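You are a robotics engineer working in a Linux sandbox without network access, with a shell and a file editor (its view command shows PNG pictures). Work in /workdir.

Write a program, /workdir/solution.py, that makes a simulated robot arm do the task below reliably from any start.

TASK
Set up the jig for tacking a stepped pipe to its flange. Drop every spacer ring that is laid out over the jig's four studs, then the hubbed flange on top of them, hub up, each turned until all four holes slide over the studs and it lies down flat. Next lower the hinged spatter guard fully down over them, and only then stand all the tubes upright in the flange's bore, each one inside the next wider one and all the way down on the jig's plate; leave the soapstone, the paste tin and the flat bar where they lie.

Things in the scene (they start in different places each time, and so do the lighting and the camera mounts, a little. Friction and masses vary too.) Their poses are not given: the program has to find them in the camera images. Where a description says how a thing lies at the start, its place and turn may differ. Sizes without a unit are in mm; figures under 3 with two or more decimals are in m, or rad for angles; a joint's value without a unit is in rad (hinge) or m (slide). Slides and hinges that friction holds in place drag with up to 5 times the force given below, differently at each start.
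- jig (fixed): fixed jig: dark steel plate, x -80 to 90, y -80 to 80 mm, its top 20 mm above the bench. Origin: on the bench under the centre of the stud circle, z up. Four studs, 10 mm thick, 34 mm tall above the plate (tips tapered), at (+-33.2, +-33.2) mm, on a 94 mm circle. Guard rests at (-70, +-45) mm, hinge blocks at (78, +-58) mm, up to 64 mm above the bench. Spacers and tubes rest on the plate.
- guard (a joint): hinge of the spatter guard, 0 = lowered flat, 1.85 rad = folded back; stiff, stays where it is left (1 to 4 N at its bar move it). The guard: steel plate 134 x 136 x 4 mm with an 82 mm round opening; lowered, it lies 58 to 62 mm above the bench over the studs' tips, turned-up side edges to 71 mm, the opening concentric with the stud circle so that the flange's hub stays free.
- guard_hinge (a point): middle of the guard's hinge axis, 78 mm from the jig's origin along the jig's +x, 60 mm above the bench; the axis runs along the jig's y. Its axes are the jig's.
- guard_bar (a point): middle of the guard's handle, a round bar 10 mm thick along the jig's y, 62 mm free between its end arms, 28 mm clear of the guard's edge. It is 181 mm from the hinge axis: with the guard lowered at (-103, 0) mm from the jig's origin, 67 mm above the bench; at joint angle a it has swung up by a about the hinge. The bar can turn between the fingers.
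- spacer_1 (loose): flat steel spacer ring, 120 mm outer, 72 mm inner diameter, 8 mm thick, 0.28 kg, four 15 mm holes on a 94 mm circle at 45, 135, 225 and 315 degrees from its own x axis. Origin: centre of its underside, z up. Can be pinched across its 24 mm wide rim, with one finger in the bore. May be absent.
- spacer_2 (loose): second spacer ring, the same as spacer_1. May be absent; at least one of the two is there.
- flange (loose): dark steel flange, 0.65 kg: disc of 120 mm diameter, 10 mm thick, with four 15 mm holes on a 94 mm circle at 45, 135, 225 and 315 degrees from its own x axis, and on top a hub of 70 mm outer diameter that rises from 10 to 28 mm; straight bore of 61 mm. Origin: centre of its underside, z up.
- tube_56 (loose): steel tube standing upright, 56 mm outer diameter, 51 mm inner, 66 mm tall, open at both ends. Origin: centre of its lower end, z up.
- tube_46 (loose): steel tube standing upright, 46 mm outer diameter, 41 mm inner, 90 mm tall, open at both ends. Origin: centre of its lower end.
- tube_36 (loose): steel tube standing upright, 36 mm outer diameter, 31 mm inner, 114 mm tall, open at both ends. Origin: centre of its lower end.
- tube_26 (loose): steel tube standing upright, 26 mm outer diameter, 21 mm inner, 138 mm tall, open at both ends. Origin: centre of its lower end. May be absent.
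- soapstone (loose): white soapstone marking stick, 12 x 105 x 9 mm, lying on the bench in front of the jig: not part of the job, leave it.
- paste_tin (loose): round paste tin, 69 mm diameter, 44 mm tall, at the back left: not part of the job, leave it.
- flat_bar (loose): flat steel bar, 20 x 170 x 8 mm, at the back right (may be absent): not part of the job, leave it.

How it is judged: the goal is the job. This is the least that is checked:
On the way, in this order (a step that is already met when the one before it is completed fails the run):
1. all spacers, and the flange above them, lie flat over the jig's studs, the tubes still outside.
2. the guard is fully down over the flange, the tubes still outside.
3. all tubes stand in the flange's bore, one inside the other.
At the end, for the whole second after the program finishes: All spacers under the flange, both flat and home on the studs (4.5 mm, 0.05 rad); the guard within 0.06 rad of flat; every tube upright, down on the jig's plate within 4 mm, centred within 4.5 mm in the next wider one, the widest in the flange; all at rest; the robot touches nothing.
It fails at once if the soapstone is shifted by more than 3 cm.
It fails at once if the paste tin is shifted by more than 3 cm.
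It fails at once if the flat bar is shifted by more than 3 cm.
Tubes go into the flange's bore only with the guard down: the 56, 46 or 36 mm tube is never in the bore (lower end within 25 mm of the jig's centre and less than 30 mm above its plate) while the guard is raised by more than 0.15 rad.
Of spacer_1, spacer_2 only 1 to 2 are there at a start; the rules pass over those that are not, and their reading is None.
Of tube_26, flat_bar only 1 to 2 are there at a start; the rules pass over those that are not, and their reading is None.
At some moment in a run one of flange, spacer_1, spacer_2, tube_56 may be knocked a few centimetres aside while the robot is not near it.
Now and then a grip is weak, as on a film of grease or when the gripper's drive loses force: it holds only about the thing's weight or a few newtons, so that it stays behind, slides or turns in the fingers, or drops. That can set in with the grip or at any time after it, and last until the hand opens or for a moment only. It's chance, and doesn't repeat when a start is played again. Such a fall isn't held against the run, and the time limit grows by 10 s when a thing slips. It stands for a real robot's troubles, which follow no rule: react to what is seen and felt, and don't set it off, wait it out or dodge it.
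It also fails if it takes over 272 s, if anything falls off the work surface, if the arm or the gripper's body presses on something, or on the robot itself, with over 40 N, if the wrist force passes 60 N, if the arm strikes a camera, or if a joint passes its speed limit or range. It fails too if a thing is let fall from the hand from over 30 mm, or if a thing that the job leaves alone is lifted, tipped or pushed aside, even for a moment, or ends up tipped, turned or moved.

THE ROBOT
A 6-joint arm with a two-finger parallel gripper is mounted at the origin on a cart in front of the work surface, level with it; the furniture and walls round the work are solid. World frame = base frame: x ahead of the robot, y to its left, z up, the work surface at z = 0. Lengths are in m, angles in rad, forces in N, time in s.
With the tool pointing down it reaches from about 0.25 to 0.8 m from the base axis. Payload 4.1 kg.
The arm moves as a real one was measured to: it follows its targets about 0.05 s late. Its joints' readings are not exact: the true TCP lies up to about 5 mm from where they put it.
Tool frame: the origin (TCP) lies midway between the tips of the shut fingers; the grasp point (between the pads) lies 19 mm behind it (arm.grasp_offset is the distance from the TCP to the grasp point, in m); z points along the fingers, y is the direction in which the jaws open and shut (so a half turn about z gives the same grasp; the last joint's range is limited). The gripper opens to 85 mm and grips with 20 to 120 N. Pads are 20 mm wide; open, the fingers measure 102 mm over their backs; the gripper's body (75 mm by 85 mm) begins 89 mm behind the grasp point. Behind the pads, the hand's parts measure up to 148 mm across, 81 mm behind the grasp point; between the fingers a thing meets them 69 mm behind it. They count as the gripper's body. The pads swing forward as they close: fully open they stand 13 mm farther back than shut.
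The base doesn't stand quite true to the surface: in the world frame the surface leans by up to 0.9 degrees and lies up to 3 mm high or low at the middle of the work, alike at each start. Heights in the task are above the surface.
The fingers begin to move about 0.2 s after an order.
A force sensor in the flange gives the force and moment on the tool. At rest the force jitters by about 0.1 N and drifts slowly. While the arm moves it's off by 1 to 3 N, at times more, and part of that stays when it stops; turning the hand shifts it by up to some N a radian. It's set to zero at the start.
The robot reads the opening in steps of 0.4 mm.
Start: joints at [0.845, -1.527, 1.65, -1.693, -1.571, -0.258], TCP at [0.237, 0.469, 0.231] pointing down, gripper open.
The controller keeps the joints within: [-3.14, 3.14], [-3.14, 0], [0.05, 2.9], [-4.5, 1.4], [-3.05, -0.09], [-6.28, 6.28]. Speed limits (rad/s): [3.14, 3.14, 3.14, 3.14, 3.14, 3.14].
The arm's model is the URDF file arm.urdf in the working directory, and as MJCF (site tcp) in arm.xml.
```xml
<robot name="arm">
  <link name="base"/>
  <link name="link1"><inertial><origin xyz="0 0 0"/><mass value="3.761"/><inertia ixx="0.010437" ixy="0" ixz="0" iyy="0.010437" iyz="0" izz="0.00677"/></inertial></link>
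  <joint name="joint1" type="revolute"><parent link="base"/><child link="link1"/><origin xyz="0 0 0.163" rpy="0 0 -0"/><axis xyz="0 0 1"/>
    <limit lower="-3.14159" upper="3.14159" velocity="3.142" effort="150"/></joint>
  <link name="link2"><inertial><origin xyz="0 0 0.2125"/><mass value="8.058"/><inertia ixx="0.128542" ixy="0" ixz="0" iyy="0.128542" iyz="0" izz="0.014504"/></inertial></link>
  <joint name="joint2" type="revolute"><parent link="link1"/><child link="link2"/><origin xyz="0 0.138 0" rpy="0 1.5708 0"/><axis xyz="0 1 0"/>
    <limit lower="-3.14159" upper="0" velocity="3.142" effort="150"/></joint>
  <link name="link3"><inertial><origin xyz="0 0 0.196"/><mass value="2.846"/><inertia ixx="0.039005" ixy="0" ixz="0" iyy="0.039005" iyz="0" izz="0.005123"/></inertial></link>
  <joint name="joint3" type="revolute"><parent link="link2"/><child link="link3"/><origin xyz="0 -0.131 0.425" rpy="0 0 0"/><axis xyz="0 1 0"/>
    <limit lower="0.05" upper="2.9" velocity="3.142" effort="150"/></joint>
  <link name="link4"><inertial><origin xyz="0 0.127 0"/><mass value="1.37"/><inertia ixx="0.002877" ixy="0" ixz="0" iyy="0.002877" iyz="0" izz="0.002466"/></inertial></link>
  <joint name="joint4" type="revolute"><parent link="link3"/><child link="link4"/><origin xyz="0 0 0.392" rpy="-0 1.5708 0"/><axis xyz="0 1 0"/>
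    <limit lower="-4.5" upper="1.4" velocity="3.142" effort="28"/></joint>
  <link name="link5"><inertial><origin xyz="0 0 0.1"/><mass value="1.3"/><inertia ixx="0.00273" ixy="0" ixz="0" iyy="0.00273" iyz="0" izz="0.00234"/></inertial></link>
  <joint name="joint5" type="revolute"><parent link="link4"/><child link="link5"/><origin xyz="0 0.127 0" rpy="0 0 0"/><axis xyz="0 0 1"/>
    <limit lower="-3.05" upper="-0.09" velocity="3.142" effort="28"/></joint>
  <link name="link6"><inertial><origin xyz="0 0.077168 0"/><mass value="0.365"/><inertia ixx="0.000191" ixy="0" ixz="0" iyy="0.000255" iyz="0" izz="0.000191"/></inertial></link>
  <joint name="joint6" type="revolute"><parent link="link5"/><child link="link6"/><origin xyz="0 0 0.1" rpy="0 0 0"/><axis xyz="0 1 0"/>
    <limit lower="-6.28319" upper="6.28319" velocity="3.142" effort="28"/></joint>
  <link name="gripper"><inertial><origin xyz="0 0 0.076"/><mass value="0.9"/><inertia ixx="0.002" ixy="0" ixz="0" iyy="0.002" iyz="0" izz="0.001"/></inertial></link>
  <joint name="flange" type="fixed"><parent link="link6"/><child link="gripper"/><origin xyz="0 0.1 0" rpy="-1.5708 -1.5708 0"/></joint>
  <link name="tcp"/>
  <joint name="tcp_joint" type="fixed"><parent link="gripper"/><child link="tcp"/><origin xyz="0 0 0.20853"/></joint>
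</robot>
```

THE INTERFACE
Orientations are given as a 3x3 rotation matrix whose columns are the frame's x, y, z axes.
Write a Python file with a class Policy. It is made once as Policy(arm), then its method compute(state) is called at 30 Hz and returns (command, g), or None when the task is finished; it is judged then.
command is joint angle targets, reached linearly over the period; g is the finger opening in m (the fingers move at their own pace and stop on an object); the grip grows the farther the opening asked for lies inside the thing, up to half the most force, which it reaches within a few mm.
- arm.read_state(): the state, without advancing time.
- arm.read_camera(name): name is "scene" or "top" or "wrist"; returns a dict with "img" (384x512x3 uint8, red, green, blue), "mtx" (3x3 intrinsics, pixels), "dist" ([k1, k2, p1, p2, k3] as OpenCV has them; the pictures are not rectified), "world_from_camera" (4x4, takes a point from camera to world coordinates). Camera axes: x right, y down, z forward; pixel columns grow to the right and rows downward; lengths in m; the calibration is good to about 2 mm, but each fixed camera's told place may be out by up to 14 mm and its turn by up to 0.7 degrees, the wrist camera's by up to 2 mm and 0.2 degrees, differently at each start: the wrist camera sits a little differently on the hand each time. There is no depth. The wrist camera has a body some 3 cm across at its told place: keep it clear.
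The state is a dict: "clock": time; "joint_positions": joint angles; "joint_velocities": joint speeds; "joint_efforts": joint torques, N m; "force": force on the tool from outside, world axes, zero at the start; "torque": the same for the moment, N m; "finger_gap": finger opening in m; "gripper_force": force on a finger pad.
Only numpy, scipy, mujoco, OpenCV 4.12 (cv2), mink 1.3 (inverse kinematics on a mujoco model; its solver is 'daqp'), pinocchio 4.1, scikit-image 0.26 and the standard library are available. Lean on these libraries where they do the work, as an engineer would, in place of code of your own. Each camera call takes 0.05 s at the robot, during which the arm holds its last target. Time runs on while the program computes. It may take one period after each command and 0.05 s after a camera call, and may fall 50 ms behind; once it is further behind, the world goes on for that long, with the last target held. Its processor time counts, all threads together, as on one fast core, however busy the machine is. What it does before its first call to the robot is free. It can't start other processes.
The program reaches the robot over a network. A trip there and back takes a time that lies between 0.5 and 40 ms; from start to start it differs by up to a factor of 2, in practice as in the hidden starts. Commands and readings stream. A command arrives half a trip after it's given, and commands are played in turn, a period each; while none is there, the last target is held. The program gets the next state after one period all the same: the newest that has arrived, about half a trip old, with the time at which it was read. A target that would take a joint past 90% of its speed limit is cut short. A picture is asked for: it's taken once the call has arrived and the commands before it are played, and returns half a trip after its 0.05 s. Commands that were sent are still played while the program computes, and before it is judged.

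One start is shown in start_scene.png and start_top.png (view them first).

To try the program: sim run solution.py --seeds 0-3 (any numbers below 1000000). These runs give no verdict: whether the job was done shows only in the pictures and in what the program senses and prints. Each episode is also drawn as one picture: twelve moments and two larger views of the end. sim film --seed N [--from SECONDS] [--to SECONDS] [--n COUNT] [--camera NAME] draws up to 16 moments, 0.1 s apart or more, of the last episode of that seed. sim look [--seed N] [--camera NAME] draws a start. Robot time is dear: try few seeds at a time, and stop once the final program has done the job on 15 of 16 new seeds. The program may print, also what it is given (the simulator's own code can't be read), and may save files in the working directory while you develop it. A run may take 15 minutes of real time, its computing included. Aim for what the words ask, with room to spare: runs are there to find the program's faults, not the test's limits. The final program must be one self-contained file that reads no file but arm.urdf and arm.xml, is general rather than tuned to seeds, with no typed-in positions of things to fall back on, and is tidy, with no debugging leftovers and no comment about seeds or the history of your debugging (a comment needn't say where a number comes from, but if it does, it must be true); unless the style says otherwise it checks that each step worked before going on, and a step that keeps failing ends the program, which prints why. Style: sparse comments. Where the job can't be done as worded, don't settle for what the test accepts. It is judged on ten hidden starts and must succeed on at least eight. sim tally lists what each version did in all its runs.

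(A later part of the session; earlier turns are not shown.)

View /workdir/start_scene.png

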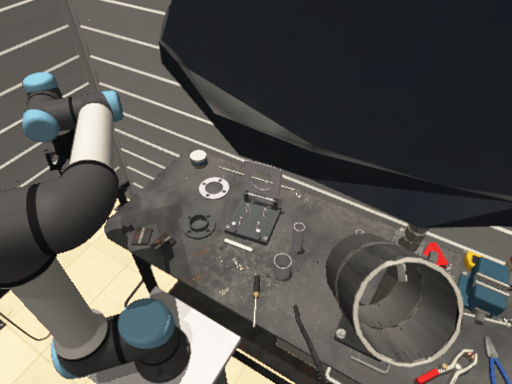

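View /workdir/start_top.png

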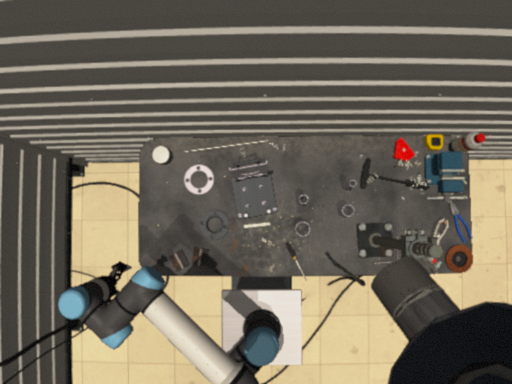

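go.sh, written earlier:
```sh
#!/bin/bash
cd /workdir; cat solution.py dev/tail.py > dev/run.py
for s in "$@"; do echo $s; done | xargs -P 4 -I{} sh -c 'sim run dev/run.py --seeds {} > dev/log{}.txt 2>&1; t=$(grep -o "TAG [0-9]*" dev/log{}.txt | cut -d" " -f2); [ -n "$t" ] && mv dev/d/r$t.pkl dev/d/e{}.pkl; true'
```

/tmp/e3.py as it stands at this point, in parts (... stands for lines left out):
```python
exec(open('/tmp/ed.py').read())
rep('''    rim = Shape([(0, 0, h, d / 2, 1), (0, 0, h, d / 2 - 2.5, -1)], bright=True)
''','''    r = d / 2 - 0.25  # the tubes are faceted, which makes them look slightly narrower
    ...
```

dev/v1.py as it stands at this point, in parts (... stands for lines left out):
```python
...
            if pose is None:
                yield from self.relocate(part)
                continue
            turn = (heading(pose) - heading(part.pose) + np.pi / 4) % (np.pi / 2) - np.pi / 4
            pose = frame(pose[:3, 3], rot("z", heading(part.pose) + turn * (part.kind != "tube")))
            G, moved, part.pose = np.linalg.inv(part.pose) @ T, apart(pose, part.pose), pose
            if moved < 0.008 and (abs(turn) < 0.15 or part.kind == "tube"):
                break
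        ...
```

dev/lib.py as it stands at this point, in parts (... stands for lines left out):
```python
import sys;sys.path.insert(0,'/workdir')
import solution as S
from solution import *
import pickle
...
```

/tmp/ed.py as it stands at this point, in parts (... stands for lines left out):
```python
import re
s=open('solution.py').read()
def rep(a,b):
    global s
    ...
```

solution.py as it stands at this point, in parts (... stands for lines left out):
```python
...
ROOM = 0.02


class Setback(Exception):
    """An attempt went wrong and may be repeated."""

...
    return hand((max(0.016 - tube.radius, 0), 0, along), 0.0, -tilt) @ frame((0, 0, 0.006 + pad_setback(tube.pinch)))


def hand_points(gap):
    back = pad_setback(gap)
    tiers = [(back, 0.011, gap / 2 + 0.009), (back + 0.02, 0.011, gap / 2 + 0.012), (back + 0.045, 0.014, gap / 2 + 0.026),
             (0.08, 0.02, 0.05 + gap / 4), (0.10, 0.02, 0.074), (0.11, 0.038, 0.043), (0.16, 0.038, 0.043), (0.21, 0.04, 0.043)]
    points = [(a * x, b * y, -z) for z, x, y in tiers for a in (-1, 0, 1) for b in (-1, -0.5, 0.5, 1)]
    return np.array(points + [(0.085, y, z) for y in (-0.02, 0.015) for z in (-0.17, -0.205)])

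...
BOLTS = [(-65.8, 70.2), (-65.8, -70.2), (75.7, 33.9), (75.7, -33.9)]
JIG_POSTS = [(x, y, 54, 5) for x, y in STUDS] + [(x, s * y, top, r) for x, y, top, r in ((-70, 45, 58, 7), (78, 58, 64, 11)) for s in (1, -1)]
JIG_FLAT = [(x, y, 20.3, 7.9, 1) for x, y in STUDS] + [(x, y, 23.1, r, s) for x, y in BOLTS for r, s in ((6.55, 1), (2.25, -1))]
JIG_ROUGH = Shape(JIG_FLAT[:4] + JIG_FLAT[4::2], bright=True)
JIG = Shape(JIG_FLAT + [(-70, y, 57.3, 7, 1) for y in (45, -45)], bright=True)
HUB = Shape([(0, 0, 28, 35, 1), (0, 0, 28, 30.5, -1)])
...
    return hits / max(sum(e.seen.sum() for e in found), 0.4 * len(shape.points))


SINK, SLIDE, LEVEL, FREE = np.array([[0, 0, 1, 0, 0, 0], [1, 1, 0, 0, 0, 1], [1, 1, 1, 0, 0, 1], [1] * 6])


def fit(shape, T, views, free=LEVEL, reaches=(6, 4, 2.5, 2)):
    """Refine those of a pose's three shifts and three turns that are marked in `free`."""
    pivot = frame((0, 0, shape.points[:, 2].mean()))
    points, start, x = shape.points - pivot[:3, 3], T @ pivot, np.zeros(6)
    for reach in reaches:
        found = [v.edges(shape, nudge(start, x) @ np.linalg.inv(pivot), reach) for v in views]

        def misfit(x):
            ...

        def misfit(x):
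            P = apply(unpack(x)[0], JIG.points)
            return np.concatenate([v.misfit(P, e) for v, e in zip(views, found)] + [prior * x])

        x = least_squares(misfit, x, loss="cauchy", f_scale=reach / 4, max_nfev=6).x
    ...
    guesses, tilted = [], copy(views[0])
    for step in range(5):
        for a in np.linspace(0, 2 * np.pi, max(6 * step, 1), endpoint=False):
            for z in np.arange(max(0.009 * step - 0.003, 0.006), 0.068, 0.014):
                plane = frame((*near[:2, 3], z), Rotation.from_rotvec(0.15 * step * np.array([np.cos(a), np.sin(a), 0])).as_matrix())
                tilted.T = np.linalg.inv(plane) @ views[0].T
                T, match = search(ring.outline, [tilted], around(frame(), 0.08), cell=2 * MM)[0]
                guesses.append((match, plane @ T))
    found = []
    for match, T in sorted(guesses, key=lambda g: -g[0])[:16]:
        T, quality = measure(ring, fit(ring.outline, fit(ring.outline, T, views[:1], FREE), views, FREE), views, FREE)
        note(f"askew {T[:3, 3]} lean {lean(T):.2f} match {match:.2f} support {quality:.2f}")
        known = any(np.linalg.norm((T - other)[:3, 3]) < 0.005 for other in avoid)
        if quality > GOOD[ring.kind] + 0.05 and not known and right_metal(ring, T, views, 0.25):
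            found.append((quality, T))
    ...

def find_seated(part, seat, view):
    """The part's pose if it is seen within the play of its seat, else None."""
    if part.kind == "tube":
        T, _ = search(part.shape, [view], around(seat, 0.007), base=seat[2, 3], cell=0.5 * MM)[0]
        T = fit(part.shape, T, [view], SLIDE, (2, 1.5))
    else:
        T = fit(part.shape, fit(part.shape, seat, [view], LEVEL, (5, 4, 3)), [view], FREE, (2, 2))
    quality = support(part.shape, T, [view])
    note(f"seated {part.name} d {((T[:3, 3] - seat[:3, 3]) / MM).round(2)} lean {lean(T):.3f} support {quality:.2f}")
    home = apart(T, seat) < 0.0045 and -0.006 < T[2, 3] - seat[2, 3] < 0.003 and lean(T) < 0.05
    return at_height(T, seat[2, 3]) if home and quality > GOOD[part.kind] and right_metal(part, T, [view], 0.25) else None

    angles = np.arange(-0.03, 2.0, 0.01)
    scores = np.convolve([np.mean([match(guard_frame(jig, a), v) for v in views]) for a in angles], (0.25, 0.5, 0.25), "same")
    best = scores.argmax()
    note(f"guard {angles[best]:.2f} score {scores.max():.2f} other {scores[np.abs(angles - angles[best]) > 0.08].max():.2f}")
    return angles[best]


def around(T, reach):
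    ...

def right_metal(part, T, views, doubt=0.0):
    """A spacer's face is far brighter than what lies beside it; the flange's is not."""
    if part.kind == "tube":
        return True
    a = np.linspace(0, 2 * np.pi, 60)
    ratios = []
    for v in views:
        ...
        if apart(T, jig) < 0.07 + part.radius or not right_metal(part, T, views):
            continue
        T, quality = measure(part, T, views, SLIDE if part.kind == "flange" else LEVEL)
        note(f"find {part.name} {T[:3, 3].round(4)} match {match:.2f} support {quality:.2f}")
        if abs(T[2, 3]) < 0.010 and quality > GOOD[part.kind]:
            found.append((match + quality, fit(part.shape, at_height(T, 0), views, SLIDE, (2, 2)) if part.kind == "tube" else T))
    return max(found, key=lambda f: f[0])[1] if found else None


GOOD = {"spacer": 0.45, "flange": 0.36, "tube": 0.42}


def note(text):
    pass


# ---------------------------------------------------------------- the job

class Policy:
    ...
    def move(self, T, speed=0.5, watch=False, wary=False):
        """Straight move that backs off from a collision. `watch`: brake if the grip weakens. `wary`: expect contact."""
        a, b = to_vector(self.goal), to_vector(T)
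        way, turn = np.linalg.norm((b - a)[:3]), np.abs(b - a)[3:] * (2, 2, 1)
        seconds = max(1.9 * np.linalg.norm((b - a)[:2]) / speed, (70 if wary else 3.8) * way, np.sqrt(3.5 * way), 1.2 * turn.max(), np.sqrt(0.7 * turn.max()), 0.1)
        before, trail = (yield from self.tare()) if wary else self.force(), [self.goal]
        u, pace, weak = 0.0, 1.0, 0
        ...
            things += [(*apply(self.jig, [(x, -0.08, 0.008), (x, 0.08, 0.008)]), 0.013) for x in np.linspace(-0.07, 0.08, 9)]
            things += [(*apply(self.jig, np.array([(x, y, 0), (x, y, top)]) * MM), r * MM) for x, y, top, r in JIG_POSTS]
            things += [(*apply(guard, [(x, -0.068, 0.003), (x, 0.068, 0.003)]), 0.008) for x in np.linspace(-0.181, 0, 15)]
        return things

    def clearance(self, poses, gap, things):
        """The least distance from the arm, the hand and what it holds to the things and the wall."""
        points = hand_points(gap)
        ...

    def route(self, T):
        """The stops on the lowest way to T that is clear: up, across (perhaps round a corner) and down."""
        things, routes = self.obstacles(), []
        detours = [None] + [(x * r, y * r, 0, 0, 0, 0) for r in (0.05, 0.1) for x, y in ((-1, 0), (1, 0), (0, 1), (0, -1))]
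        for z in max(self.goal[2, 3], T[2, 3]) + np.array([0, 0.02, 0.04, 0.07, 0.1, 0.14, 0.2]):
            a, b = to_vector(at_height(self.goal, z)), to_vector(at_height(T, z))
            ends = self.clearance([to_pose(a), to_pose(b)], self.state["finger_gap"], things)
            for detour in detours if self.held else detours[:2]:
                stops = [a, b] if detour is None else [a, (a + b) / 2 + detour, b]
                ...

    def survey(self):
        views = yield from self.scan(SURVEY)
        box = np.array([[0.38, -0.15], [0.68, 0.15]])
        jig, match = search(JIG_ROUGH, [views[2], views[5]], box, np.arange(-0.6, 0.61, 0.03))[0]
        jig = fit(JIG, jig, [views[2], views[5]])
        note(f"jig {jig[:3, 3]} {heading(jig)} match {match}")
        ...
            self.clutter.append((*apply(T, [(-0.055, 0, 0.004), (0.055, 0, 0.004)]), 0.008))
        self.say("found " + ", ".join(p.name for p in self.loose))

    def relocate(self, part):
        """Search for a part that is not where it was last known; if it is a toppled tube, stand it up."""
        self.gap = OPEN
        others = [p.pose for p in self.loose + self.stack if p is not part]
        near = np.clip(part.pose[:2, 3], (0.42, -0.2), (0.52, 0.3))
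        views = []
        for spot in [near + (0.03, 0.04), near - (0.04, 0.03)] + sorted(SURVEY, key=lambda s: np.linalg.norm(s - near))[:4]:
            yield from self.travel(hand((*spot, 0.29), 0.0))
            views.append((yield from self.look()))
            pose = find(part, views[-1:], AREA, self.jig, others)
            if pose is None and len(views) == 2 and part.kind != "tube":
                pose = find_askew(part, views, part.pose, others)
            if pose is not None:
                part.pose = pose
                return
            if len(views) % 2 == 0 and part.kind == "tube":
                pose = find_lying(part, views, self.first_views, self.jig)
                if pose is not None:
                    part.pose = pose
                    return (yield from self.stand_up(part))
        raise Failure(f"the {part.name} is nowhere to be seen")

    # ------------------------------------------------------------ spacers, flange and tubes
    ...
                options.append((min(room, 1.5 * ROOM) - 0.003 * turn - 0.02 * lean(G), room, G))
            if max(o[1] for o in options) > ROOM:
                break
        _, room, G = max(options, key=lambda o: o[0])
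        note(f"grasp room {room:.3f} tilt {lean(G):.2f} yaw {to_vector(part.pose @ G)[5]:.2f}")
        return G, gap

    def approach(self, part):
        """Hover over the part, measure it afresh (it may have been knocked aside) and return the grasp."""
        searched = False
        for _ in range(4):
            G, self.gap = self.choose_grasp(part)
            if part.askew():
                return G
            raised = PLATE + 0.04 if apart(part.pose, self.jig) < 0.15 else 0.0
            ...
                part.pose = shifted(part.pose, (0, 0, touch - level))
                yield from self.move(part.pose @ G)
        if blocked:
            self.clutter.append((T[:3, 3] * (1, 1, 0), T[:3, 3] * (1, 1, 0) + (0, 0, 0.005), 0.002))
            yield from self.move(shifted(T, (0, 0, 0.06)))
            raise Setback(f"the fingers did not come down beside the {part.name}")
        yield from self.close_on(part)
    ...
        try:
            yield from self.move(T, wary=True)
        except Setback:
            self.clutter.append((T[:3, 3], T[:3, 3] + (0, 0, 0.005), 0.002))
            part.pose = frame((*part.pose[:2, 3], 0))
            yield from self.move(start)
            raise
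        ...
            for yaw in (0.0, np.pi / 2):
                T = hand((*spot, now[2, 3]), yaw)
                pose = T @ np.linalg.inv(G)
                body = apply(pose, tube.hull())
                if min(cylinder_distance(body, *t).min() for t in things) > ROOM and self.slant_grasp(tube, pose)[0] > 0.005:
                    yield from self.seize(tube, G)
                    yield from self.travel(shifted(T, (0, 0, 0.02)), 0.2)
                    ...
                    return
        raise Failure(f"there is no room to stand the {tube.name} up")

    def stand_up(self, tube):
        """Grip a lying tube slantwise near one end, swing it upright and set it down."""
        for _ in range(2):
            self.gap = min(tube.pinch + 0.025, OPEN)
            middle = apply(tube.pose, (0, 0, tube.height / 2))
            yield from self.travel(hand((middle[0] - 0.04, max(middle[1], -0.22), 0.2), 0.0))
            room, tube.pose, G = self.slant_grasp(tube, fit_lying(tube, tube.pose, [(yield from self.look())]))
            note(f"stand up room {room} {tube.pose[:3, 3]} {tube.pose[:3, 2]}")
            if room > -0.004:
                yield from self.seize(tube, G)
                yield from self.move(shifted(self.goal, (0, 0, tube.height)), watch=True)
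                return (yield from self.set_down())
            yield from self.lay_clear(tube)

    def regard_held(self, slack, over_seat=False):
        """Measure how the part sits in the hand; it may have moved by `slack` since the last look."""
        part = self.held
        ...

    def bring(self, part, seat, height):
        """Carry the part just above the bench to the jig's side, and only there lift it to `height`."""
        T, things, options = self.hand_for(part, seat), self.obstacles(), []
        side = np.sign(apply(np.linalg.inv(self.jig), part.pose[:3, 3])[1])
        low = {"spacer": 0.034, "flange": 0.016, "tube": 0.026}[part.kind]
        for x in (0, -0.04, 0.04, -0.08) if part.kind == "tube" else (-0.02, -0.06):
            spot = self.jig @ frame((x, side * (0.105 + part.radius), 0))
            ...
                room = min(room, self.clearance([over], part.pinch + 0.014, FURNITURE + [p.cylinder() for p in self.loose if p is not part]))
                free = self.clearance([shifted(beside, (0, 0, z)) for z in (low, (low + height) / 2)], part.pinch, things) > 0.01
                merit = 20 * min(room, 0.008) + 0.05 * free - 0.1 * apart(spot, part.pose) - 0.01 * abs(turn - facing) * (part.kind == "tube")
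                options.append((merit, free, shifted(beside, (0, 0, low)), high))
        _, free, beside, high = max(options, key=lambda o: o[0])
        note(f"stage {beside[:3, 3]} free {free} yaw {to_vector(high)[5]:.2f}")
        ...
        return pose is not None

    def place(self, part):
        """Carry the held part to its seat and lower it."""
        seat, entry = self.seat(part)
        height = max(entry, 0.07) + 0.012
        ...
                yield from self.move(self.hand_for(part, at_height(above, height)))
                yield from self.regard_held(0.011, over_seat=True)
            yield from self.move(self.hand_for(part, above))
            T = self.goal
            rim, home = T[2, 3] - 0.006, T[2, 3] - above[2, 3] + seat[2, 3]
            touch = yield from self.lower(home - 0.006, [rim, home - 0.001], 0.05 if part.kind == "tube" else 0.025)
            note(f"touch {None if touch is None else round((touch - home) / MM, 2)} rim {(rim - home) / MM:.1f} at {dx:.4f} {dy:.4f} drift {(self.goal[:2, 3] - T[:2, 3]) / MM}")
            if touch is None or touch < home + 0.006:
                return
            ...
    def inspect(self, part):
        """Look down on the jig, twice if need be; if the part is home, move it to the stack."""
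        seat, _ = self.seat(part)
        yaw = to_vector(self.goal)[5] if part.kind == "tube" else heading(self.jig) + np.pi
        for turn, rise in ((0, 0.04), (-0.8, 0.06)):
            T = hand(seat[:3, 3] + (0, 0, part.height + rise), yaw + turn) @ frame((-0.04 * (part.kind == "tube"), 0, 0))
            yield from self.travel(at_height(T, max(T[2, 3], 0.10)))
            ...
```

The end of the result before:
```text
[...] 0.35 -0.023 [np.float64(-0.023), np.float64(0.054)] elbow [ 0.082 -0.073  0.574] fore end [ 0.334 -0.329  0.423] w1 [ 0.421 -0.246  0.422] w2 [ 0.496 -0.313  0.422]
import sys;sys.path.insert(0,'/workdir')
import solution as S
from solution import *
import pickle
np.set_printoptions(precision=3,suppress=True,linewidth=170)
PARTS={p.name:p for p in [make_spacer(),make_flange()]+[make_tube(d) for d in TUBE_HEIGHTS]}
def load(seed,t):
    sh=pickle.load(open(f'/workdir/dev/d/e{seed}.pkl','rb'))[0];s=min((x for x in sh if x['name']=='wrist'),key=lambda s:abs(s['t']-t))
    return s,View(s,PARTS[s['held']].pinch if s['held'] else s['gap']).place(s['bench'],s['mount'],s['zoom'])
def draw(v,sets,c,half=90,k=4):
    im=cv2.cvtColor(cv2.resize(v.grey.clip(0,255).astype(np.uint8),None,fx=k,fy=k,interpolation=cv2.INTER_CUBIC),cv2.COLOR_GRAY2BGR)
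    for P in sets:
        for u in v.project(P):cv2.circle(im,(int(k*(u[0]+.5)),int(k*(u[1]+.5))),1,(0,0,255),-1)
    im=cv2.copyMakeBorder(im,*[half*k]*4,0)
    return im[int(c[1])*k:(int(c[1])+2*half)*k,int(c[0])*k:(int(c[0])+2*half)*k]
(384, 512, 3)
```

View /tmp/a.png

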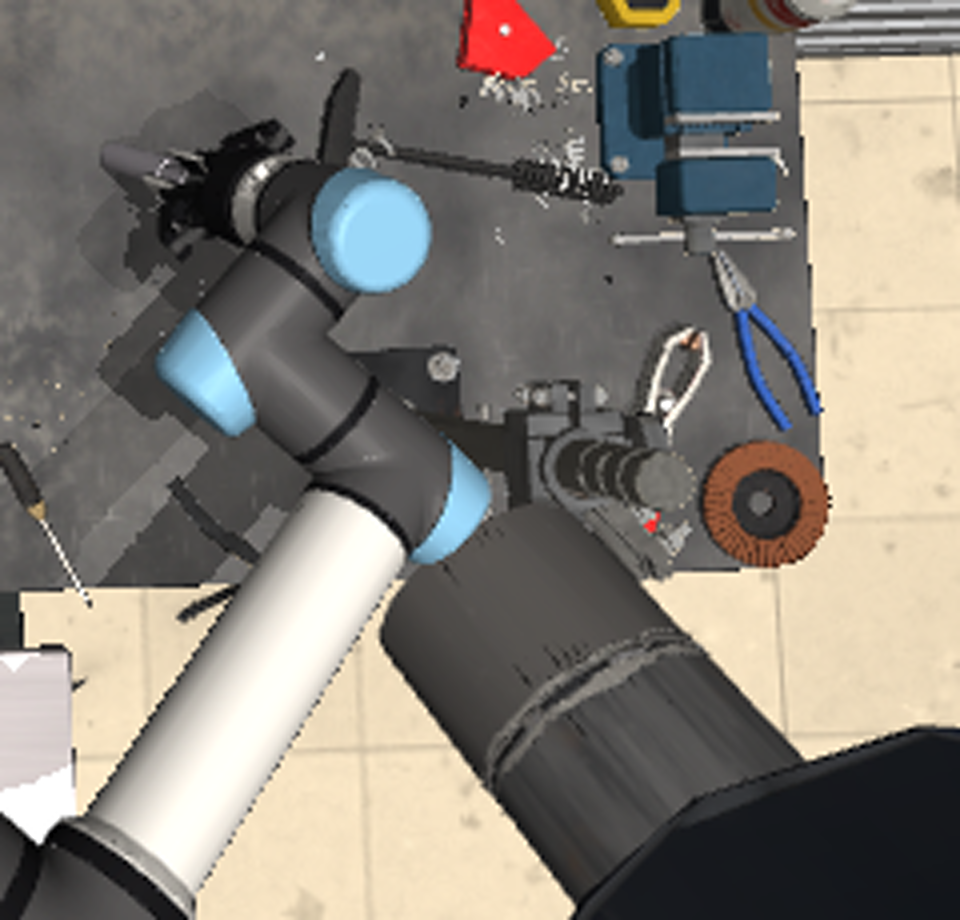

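```bash
cd /workdir; cat > /tmp/c2.py <<'EOF'
import sys,glob,pickle; sys.path.insert(0,'/workdir')
from solution import *
np.set_printoptions(precision=3,suppress=True)
p=Policy(None); q0=np.array([0.845,-1.527,1.65,-1.693,-1.571,-0.258])
for f in sorted(glob.glob('dev/d/e*.pkl')):
    try: shots,tr=pickle.load(open(f,'rb'))
    except Exception as e: continue
    p.q=q0; best=(1,)
    for s in shots:
        if s.get('goal') is None: continue
        for dz in (0,-0.05):
            T=to_pose(to_vector(s['goal'])); T=shifted(T,(0,0,dz))
            q=p.kin.inverse(T,p.q)
            if q is None: continue
            p.q=q; C,r=p.kin.spheres(); C=np.vstack([C,apply(T,hand_points(0.07))]); r=np.r_[r,np.zeros(len(C)-len(r))]
            d=[(cylinder_distance(C,*t)-r).min() for t in FURNITURE[:2]]
            if min(d)<best[0]: best=(min(d),np.array(d),round(s['t'],1),T[:3,3],round(lean(T),2))
    print(f,best[1:])
EOF
python /tmp/c2.py; grep -h "find tube" dev/log[0-9]*.txt | awk '{gsub(/[\[\]]/," "); print $3,$4,$5}' | sort -k3 -g | awk '!s[sprintf("%.2f %.2f",$2,$3)]++' | head -30
```

```text
dev/d/e1.pkl (array([0.091, 0.146]), 5.5, array([ 0.46, -0.22,  0.24]), np.float64(0.0))
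dev/d/e11.pkl (array([0.02 , 0.051]), 79.9, array([ 0.448, -0.336,  0.11 ]), np.float64(0.34))
dev/d/e12.pkl (array([0.037, 0.034]), 102.4, array([ 0.581, -0.377,  0.056]), np.float64(0.17))
dev/d/e13.pkl (array([0.023, 0.069]), 76.3, array([ 0.53 , -0.277,  0.096]), np.float64(0.0))
dev/d/e14.pkl (array([0.024, 0.084]), 101.9, array([ 0.522, -0.259,  0.106]), np.float64(0.0))
dev/d/e15.pkl (array([0.037, 0.146]), 79.9, array([ 0.463, -0.258,  0.096]), np.float64(0.17))
dev/d/e16.pkl (array([0.021, 0.031]), 76.2, array([ 0.458, -0.353,  0.12 ]), np.float64(0.34))
dev/d/e17.pkl (array([0.029, 0.159]), 93.7, array([ 0.427, -0.221,  0.081]), np.float64(0.0))
dev/d/e2.pkl (array([0.04 , 0.059]), 87.7, array([ 0.433, -0.328,  0.129]), np.float64(0.34))
dev/d/e20.pkl (array([0.032, 0.157]), 105.0, array([ 0.412, -0.224,  0.079]), np.float64(0.0))
dev/d/e21.pkl (array([0.03 , 0.074]), 100.5, array([ 0.488, -0.361,  0.12 ]), np.float64(0.34))
dev/d/e23.pkl (array([0.025, 0.051]), 101.8, array([ 0.503, -0.318,  0.118]), np.float64(0.17))
dev/d/e25.pkl (array([0.025, 0.059]), 129.7, array([ 0.546, -0.288,  0.118]), np.float64(0.0))
dev/d/e3.pkl (array([0.043, 0.022]), 104.8, array([ 0.607, -0.365,  0.144]), np.float64(0.0))
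dev/d/e6.pkl (array([0.028, 0.077]), 70.9, array([ 0.485, -0.291,  0.096]), np.float64(0.17))
dev/d/e7.pkl (array([0.025, 0.055]), 118.7, array([ 0.548, -0.293,  0.118]), np.float64(0.0))
dev/d/e8.pkl (array([0.023, 0.088]), 65.2, array([ 0.515, -0.257,  0.096]), np.float64(0.0))
dev/d/ex1.pkl (array([0.091, 0.146]), 6.2, array([ 0.46, -0.22,  0.24]), np.float64(0.0))
dev/d/ex2.pkl (array([0.028, 0.076]), 114.0, array([ 0.485, -0.29 ,  0.096]), np.float64(0.17))
tube_46 0.5715 -0.3954
tube_46 0.5703 -0.3949
tube_56 0.5832 -0.3768
tube_36 0.5795 -0.3747
tube_36 0.6069 -0.3653
tube_36 0.6083 -0.3646
tube_26 0.5117 -0.3628
tube_46 0.4897 -0.3575
tube_46 0.4826 -0.3541
tube_46 0.5625 -0.3531
tube_46 0.4628 -0.3526
tube_56 0.5477 -0.3455
tube_36 0.5612 -0.3408
tube_26 0.6019 -0.3397
tube_36 0.5918 -0.3383
tube_36 0.4511 -0.3347
tube_36 0.5513 -0.3301
tube_46 0.6127 -0.3267
tube_26 0.431 -0.3261
tube_46 0.4964 -0.3195
tube_26 0.5063 -0.3172
tube_56 0.6008 -0.317
tube_36 0.4112 -0.3131
tube_36 0.588 -0.3122
tube_56 0.4676 -0.3041
tube_36 0.6442 -0.3032
tube_56 0.4385 -0.3005
tube_26 0.5369 -0.2951
tube_26 0.5374 -0.2931
tube_26 0.548 -0.2927
```

```bash
cd /workdir; cat > /tmp/e3.py <<'EOF'
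exec(open('/tmp/ed.py').read())
between('TRIES = 6','class Setback','''TRIES = 6
FIRM = 35.0  # pad force of a sound grip
ROOM = 0.02  # comfortable clearance
GOOD = {"spacer": 0.45, "flange": 0.36, "tube": 0.42}  # least edge support for a sighting
SINK, SLIDE, LEVEL, FREE = np.array([[0, 0, 1, 0, 0, 0], [1, 1, 0, 0, 0, 1], [1, 1, 1, 0, 0, 1], [1] * 6])

# The cell: where to search and look from, where things may be put down, and what to keep clear of.
AREA = np.array([[0.27, -0.47], [0.76, 0.50]])
JIG_AREA = np.array([[0.38, -0.15], [0.68, 0.15]])
SURVEY = [(0.43, 0.31), (0.56, 0.29), (0.55, 0.05), (0.56, -0.24), (0.46, -0.22), (0.47, -0.03)]
SPARE = [(x, y) for x in np.arange(0.42, 0.65, 0.04) for y in np.arange(-0.3, 0.39, 0.04)]
WALL_X = 0.785
FURNITURE = [  # cylinders (end, end, radius): the clamped pipe, its post, then low fittings on the bench
    ((0.273, -0.402, 0.375), (0.117, -0.484, 0.551), 0.081),
    ((0.35, -0.455, 0), (0.361, -0.467, 0.51), 0.03),
    ((0.295, 0.22, -0.01), (0.29, 0.38, -0.01), 0.035),
    ((0.35, -0.097, 0.01), (0.22, -0.16, 0.01), 0.015),
    ((0.555, -0.41, 0.01), (0.675, -0.427, 0.01), 0.02),
    ((0.27, -0.395, 0), (0.425, -0.395, 0), 0.025),
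]


''')
rep('''SINK, SLIDE, LEVEL, FREE = np.array([[0, 0, 1, 0, 0, 0], [1, 1, 0, 0, 0, 1], [1, 1, 1, 0, 0, 1], [1] * 6])


def fit(''','def fit(')
rep('''GOOD = {"spacer": 0.45, "flange": 0.36, "tube": 0.42}


def note(text):
    pass


''','')
rep('''        box = np.array([[0.38, -0.15], [0.68, 0.15]])
''','')
rep("views[5]], box,","views[5]], JIG_AREA,")
rep('''        _, room, G = max(options, key=lambda o: o[0])
        note(f"grasp room {room:.3f} tilt {lean(G):.2f} yaw {to_vector(part.pose @ G)[5]:.2f}")
        return G, gap
''','''        note(f"grasp room {max(options, key=lambda o: o[0])[1]:.3f} tilt {lean(max(options, key=lambda o: o[0])[2]):.2f}")
        return max(options, key=lambda o: o[0])[2], gap
''')
rep('''    for match, T in sorted(guesses''','''    for _, T in sorted(guesses''')
rep(' match {match:.2f} support {quality:.2f}")\n        known',' support {quality:.2f}")\n        known')
rep('''    best = scores.argmax()
    note(f"guard {angles[best]:.2f} score {scores.max():.2f} other {scores[np.abs(angles - angles[best]) > 0.08].max():.2f}")
    return angles[best]
''','''    note(f"guard {angles[scores.argmax()]:.2f} score {scores.max():.2f}")
    return angles[scores.argmax()]
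''')
rep('''            self.clutter.append((T[:3, 3] * (1, 1, 0), T[:3, 3] * (1, 1, 0) + (0, 0, 0.005), 0.002))
''','''            self.shun(T[:3, 3] * (1, 1, 0))
''')
rep('''            self.clutter.append((T[:3, 3], T[:3, 3] + (0, 0, 0.005), 0.002))
''','''            self.shun(T[:3, 3])
''')
rep('''    def clearance(self''','''    def shun(self, point):
        """Make later grasps avoid a place where the fingers were blocked."""
        self.clutter.append((point, point + (0, 0, 0.005), 0.002))

    def clearance(self''')
open('solution.py','w').write(s)
EOF
python /tmp/e3.py; grep -v '^ *note(' solution.py | awk 'length>120{print length": "$0}'
```

```text
123:     tiers = [(back, 0.011, gap / 2 + 0.009), (back + 0.02, 0.011, gap / 2 + 0.012), (back + 0.045, 0.014, gap / 2 + 0.026),
128:              (0.08, 0.02, 0.05 + gap / 4), (0.10, 0.02, 0.074), (0.11, 0.038, 0.043), (0.16, 0.038, 0.043), (0.21, 0.04, 0.043)]
142: JIG_POSTS = [(x, y, 54, 5) for x, y in STUDS] + [(x, s * y, top, r) for x, y, top, r in ((-70, 45, 58, 7), (78, 58, 64, 11)) for s in (1, -1)]
128: JIG_FLAT = [(x, y, 20.3, 7.9, 1) for x, y in STUDS] + [(x, y, 23.1, r, s) for x, y in BOLTS for r, s in ((6.55, 1), (2.25, -1))]
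134:         return np.vstack([np.c_[self.radius * np.cos(a), self.radius * np.sin(a), z + 0 * a] for z in np.linspace(0, self.height, 4)])
148:             finger = [(0.95 * u - 4, top), (u + 17, top), (1.4 * u + 42, 272), (280, 345 - 0.6 * u), (280, 384), (0.5 * u, 384), (1.1 * u - 4, 310)]
123:             return np.concatenate([v.misfit(P, e) for v, e in zip(views, found)] + [x * (0.02, 0.02, 0.1, 0.1, 0.1, 0.05)])
133:                 plane = frame((*near[:2, 3], z), Rotation.from_rotvec(0.15 * step * np.array([np.cos(a), np.sin(a), 0])).as_matrix())
122:     return at_height(T, seat[2, 3]) if home and quality > GOOD[part.kind] and right_metal(part, T, [view], 0.25) else None
126:     scores = np.convolve([np.mean([match(guard_frame(jig, a), v) for v in views]) for a in angles], (0.25, 0.5, 0.25), "same")
129:             found.append((match + quality, fit(part.shape, at_height(T, 0), views, SLIDE, (2, 2)) if part.kind == "tube" else T))
163:         seconds = max(1.9 * np.linalg.norm((b - a)[:2]) / speed, (70 if wary else 3.8) * way, np.sqrt(3.5 * way), 1.2 * turn.max(), np.sqrt(0.7 * turn.max()), 0.1)
123:             felt = np.linalg.norm(self.force() - before) if wary else np.linalg.norm(self.force()) - np.linalg.norm(before)
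125:             things += [(*apply(self.jig, [(x, -0.08, 0.008), (x, 0.08, 0.008)]), 0.013) for x in np.linspace(-0.07, 0.08, 9)]
121:             things += [(*apply(self.jig, np.array([(x, y, 0), (x, y, top)]) * MM), r * MM) for x, y, top, r in JIG_POSTS]
123:             things += [(*apply(guard, [(x, -0.068, 0.003), (x, 0.068, 0.003)]), 0.008) for x in np.linspace(-0.181, 0, 15)]
129:         return (np.min([WALL_X - centres[:, 0], bench] + [cylinder_distance(centres, *t) for t in things], axis=0) - radii).min()
123:         detours = [None] + [(x * r, y * r, 0, 0, 0, 0) for r in (0.05, 0.1) for x, y in ((-1, 0), (1, 0), (0, 1), (0, -1))]
121:                 poses = [to_pose(v) for s, e in zip(stops, stops[1:]) for v in np.linspace(s, e, 16 // (len(stops) - 1))]
123:                 routes.append((self.clearance(poses, self.state["finger_gap"], things), [to_pose(v) for v in stops] + [T]))
121:         T, match = search(SOAPSTONE, views, around(shifted(self.jig, (-0.17, 0, 0)), 0.15), np.arange(0, np.pi, 0.05))[0]
124:         for spot in [near + (0.03, 0.04), near - (0.04, 0.03)] + sorted(SURVEY, key=lambda s: np.linalg.norm(s - near))[:4]:
130:         return [[hand((0, 0, part.height - 0.0095), yaw, t) @ frame((0, 0, 0.0095 + back)) for yaw in yaws for t in {tilt, -tilt}]
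123:             turn = 0 if part.kind == "tube" else (heading(pose) - heading(part.pose) + np.pi / 4) % (np.pi / 2) - np.pi / 4
125:                 if min(cylinder_distance(body, *t).min() for t in things) > ROOM and self.slant_grasp(tube, pose)[0] > 0.005:
142:                 room = self.clearance([shifted(high, u * (seat - spot)[:3, 3] * (1, 1, 0)) for u in np.linspace(0, 1, 5)], part.pinch, things)
141:                 room = min(room, self.clearance([over], part.pinch + 0.014, FURNITURE + [p.cylinder() for p in self.loose if p is not part]))
129:                 free = self.clearance([shifted(beside, (0, 0, z)) for z in (low, (low + height) / 2)], part.pinch, things) > 0.01
142:                 merit = 20 * min(room, 0.008) + 0.05 * free - 0.1 * apart(spot, part.pose) - 0.01 * abs(turn - facing) * (part.kind == "tube")
123:         rings = [(r * np.cos(a), r * np.sin(a)) for r, n in ((0.002, 5), (0.004, 7)) for a in np.arange(n) * 2 * np.pi / n]
121:             T = hand(seat[:3, 3] + (0, 0, part.height + rise), yaw + turn) @ frame((-0.04 * (part.kind == "tube"), 0, 0))
```

```bash
cd /workdir; cat > /tmp/e4.py <<'EOF'
exec(open('/tmp/ed.py').read())
between('    tiers = [','    points = [(a','''    tiers = [(back, 0.011, gap / 2 + 0.009), (back + 0.02, 0.011, gap / 2 + 0.012),
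             (back + 0.045, 0.014, gap / 2 + 0.026), (0.08, 0.02, 0.05 + gap / 4), (0.10, 0.02, 0.074),
             (0.11, 0.038, 0.043), (0.16, 0.038, 0.043), (0.21, 0.04, 0.043)]
''')
rep('''def hand_points(gap):
''','''def hand_points(gap):
    """Points on the outside of the hand and its camera, in the tool frame."""
''')
between('JIG_POSTS =','JIG_ROUGH =','''JIG_POSTS = ([(x, y, 54, 5) for x, y in STUDS] + [(-70, y, 58, 7) for y in (45, -45)]
             + [(78, y, 64, 11) for y in (58, -58)])
JIG_FLAT = ([(x, y, 20.3, 7.9, 1) for x, y in STUDS]
            + [(x, y, 23.1, r, s) for x, y in BOLTS for r, s in ((6.55, 1), (2.25, -1))])
''')
rep('''        return np.vstack([np.c_[self.radius * np.cos(a), self.radius * np.sin(a), z + 0 * a] for z in np.linspace(0, self.height, 4)])
''','''        rim = self.radius * np.c_[np.cos(a), np.sin(a), 0 * a]
        return np.vstack([rim + (0, 0, z) for z in np.linspace(0, self.height, 4)])
''')
rep("(1.4 * u + 42, 272), (280, 345 - 0.6 * u), (280","(1.4 * u + 42, 272), (280, 345 - 0.6 * u),\n                      (280")
rep("[x * (0.02, 0.02, 0.1, 0.1, 0.1, 0.05)])","[prior * x])")
rep('''    points, start, x = shape.points - pivot[:3, 3], T @ pivot, np.zeros(6)
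''','''    points, start, x = shape.points - pivot[:3, 3], T @ pivot, np.zeros(6)
    prior = np.array([0.02, 0.02, 0.1, 0.1, 0.1, 0.05])
''')
rep('''            for z in np.arange(max(0.009 * step - 0.003, 0.006), 0.068, 0.014):
                plane = frame((*near[:2, 3], z), Rotation.from_rotvec(0.15 * step * np.array([np.cos(a), np.sin(a), 0])).as_matrix())
''','''            slope = Rotation.from_rotvec(0.15 * step * np.array([np.cos(a), np.sin(a), 0])).as_matrix()
            for z in np.arange(max(0.009 * step - 0.003, 0.006), 0.068, 0.014):
                plane = frame((*near[:2, 3], z), slope)
''')
rep('''    return at_height(T, seat[2, 3]) if home and quality > GOOD[part.kind] and right_metal(part, T, [view], 0.25) else None
''','''    seen = quality > GOOD[part.kind] and right_metal(part, T, [view], 0.25)
    return at_height(T, seat[2, 3]) if home and seen else None
''')
rep('''    scores = np.convolve([np.mean([match(guard_frame(jig, a), v) for v in views]) for a in angles], (0.25, 0.5, 0.25), "same")
''','''    scores = [np.mean([match(guard_frame(jig, a), v) for v in views]) for a in angles]
    scores = np.convolve(scores, (0.25, 0.5, 0.25), "same")
''')
rep('''            found.append((match + quality, fit(part.shape, at_height(T, 0), views, SLIDE, (2, 2)) if part.kind == "tube" else T))
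''','''            if part.kind == "tube":
                T = fit(part.shape, at_height(T, 0), views, SLIDE, (2, 2))
            found.append((match + quality, T))
''')
rep('''        way, turn = np.linalg.norm((b - a)[:3]), np.abs(b - a)[3:] * (2, 2, 1)
''','''        way, turn = np.linalg.norm((b - a)[:3]), (np.abs(b - a)[3:] * (2, 2, 1)).max()
''')
rep("np.sqrt(3.5 * way), 1.2 * turn.max(), np.sqrt(0.7 * turn.max()), 0.1)","np.sqrt(3.5 * way),\n                      1.2 * turn, np.sqrt(0.7 * turn), 0.1)")
rep('''            felt = np.linalg.norm(self.force() - before) if wary else np.linalg.norm(self.force()) - np.linalg.norm(before)
''','''            force = self.force()
            felt = np.linalg.norm(force - before) if wary else np.linalg.norm(force) - np.linalg.norm(before)
''')
between('''            things += [(*apply(self.jig, [(x, -0.08''','        return things','''            for x in np.linspace(-0.07, 0.08, 9):
                things.append((*apply(self.jig, [(x, -0.08, 0.008), (x, 0.08, 0.008)]), 0.013))
            for x, y, top, r in np.array(JIG_POSTS) * MM:
                things.append((*apply(self.jig, [(x, y, 0), (x, y, top)]), r))
            for x in np.linspace(BAR[0], 0, 15):
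                things.append((*apply(guard, [(x, -0.068, 0.003), (x, 0.068, 0.003)]), 0.008))
''')
rep('''        return (np.min([WALL_X - centres[:, 0], bench] + [cylinder_distance(centres, *t) for t in things], axis=0) - radii).min()
''','''        distances = [WALL_X - centres[:, 0], bench] + [cylinder_distance(centres, *t) for t in things]
        return (np.array(distances) - radii).min()
''')
rep('''        things, routes = self.obstacles(), []
        detours = [None] + [(x * r, y * r, 0, 0, 0, 0) for r in (0.05, 0.1) for x, y in ((-1, 0), (1, 0), (0, 1), (0, -1))]
''','''        things, gap, routes = self.obstacles(), self.state["finger_gap"], []
        sides = ((-1, 0), (1, 0), (0, 1), (0, -1))
        detours = [None] + [(x * r, y * r, 0, 0, 0, 0) for r in (0.05, 0.1) for x, y in sides]
''')
rep('to_pose(b)], self.state["finger_gap"], things)','to_pose(b)], gap, things)')
rep('''                poses = [to_pose(v) for s, e in zip(stops, stops[1:]) for v in np.linspace(s, e, 16 // (len(stops) - 1))]
''','''                legs = list(zip(stops, stops[1:]))
                poses = [to_pose(v) for s, e in legs for v in np.linspace(s, e, 16 // len(legs))]
''')
rep('self.clearance(poses, self.state["finger_gap"], things)','self.clearance(poses, gap, things)')
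rep('''        T, match = search(SOAPSTONE, views, around(shifted(self.jig, (-0.17, 0, 0)), 0.15), np.arange(0, np.pi, 0.05))[0]
''','''        front = around(shifted(self.jig, (-0.17, 0, 0)), 0.15)
        T, match = search(SOAPSTONE, views, front, np.arange(0, np.pi, 0.05))[0]
''')
between('    def relocate(','''        raise Failure(f"the {part.name} is nowhere''','''    def relocate(self, part):
        """Search for a part that is not where it was last known; it may lie askew or have toppled."""
        self.gap = OPEN
        others = [p.pose for p in self.loose + self.stack if p is not part]
        near = np.clip(part.pose[:2, 3], (0.42, -0.2), (0.52, 0.3))
        farther = sorted(SURVEY, key=lambda s: np.linalg.norm(s - near))[:4]
        views = []
        for spot in [near + (0.03, 0.04), near - (0.04, 0.03)] + farther:
            yield from self.travel(hand((*spot, 0.29), 0.0))
            views.append((yield from self.look()))
            pose = find(part, views[-1:], AREA, self.jig, others)
            if pose is None and part.kind != "tube" and len(views) == 2:
                pose = find_askew(part, views, part.pose, others)
            if pose is None and part.kind == "tube" and len(views) % 2 == 0:
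                pose = find_lying(part, views, self.first_views, self.jig)
            if pose is not None:
                part.pose = pose
                return
''')
rep('''        return [[hand((0, 0, part.height - 0.0095), yaw, t) @ frame((0, 0, 0.0095 + back)) for yaw in yaws for t in {tilt, -tilt}]
''','''        top, inward = (0, 0, part.height - 0.0095), frame((0, 0, 0.0095 + back))
        return [[hand(top, yaw, t) @ inward for yaw in yaws for t in {tilt, -tilt}]
''')
rep('''        for _ in range(4):
            G, self.gap = self.choose_grasp(part)
''','''        for _ in range(6):
            if part.kind == "tube" and lean(part.pose) > 1:
                yield from self.stand_up(part)
                searched = False
                continue
            G, self.gap = self.choose_grasp(part)
''')
rep('''            turn = 0 if part.kind == "tube" else (heading(pose) - heading(part.pose) + np.pi / 4) % (np.pi / 2) - np.pi / 4
''','''            turn = (heading(pose) - heading(part.pose) + np.pi / 4) % (np.pi / 2) - np.pi / 4
            turn *= part.kind != "tube"
''')
rep('''                body = apply(pose, tube.hull())
                if min(cylinder_distance(body, *t).min() for t in things) > ROOM and self''','''                room = min(cylinder_distance(apply(pose, tube.hull()), *t).min() for t in things)
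                if room > ROOM and self''')
between('    def stand_up(','    def regard_held','''    def stand_up(self, tube):
        """Grip a lying tube slantwise near one end, swing it upright and set it down; or first make room for that."""
        self.gap = min(tube.pinch + 0.025, OPEN)
        middle = apply(tube.pose, (0, 0, tube.height / 2))
        yield from self.travel(hand((middle[0] - 0.04, max(middle[1], -0.22), 0.2), 0.0))
        room, tube.pose, G = self.slant_grasp(tube, fit_lying(tube, tube.pose, [(yield from self.look())]))
        note(f"stand up room {room} {tube.pose[:3, 3]} {tube.pose[:3, 2]}")
        if room < -0.004:
            return (yield from self.lay_clear(tube))
        yield from self.seize(tube, G)
        yield from self.move(shifted(self.goal, (0, 0, tube.height)), watch=True)
        yield from self.set_down()

''')
between('''                room = self.clearance([shifted(high''','''                options.append((merit''','''                crossing = [shifted(high, u * (seat - spot)[:3, 3] * (1, 1, 0)) for u in np.linspace(0, 1, 5)]
                rising = [shifted(beside, (0, 0, z)) for z in (low, (low + height) / 2)]
                room = min(self.clearance(crossing, part.pinch, things), self.clearance([over], part.pinch + 0.014, others))
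                free = self.clearance(rising, part.pinch, things) > 0.01
                twist = abs(turn - facing) * (part.kind == "tube")
                merit = 20 * min(room, 0.008) + 0.05 * free - 0.1 * apart(spot, part.pose) - 0.01 * twist
''')
rep('''                room = min(self.clearance(crossing, part.pinch, things), self.clearance([over], part.pinch + 0.014, others))
''','''                room = min(self.clearance(crossing, part.pinch, things),
                           self.clearance([over], part.pinch + 0.014, others))
''')
rep('''        T, things, options = self.hand_for(part, seat), self.obstacles(), []
''','''        T, things, options = self.hand_for(part, seat), self.obstacles(), []
        others = FURNITURE + [p.cylinder() for p in self.loose if p is not part]
''')
rep('''        rings = [(r * np.cos(a), r * np.sin(a)) for r, n in ((0.002, 5), (0.004, 7)) for a in np.arange(n) * 2 * np.pi / n]
        for k, (dx, dy) in enumerate([(0, 0), (0, 0)] + rings):
''','''        spiral = [r * rot("z", 2 * np.pi * i / n)[:2, 0] for r, n in ((0.002, 5), (0.004, 7)) for i in range(n)]
        for k, (dx, dy) in enumerate([(0, 0), (0, 0)] + spiral):
''')
rep('"""Carry the held part to its seat and lower it."""','"""Carry the held part to its seat and lower it; if it catches, look again and then feel around."""')
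rep('''            T = hand(seat[:3, 3] + (0, 0, part.height + rise), yaw + turn) @ frame((-0.04 * (part.kind == "tube"), 0, 0))
''','''            T = hand(seat[:3, 3] + (0, 0, part.height + rise), yaw + turn) @ frame((-aside, 0, 0))
''')
rep('''        yaw = to_vector(self.goal)[5] if part.kind == "tube" else heading(self.jig) + np.pi
''','''        yaw, aside = (to_vector(self.goal)[5], 0.04) if part.kind == "tube" else (heading(self.jig) + np.pi, 0.0)
''')
rep('''            T = self.goal
            rim, home = T[2, 3] - 0.006, T[2, 3] - above[2, 3] + seat[2, 3]
''','''            rim, home = self.goal[2, 3] - 0.006, self.goal[2, 3] - above[2, 3] + seat[2, 3]
''')
rep(" drift {(self.goal[:2, 3] - T[:2, 3]) / MM}","")
open('dev/src.py','w').write(s)
EOF
python /tmp/e4.py && grep -v '^ *note(' dev/src.py > solution.py; sed -i 's/cat solution.py dev\/tail.py/cat dev\/src.py dev\/tail.py/' dev/go.sh; sed -i "s#open('solution.py')#open('dev/src.py')#" /tmp/ed.py
awk 'length>120{print NR": "length}' solution.py; python -m pyflakes solution.py 2>&1 | head; python -c "import solution" ; grep -n "note\|seed" solution.py; wc -l solution.py
python - <<'EOF'
import ast
t=ast.parse(open('/workdir/solution.py').read())
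for f in ast.walk(t):
    if isinstance(f,ast.FunctionDef):
        st={n.id for n in ast.walk(f) if isinstance(n,ast.Name) and isinstance(n.ctx,ast.Store)}|{a.arg for a in f.args.args}
        ld={n.id for n in ast.walk(f) if isinstance(n,ast.Name) and isinstance(n.ctx,ast.Load)}
        u=st-ld-{'_','self'}
        if u: print(f.name,u)
src=open('/workdir/solution.py').read()
import re
for f in ast.walk(t):
    if isinstance(f,(ast.FunctionDef,ast.ClassDef)) and len(re.findall(r'\b'+f.name+r'\b',src))<2: print('unused',f.name)
for n in set(re.findall(r'\b[A-Z_]{3,}\b',src)):
    if len(re.findall(r'\b'+n+r'\b',src))<2: print('const?',n)
EOF
```

```text
1081:        """Free the hand: stand the part on the nearest clear spot, or note where it was lost."""
1254 solution.py
unused Policy
unused compute
const? BORDER_REPLICATE
const? INTER_CUBIC
const? TCP
const? WARP_INVERSE_MAP
```

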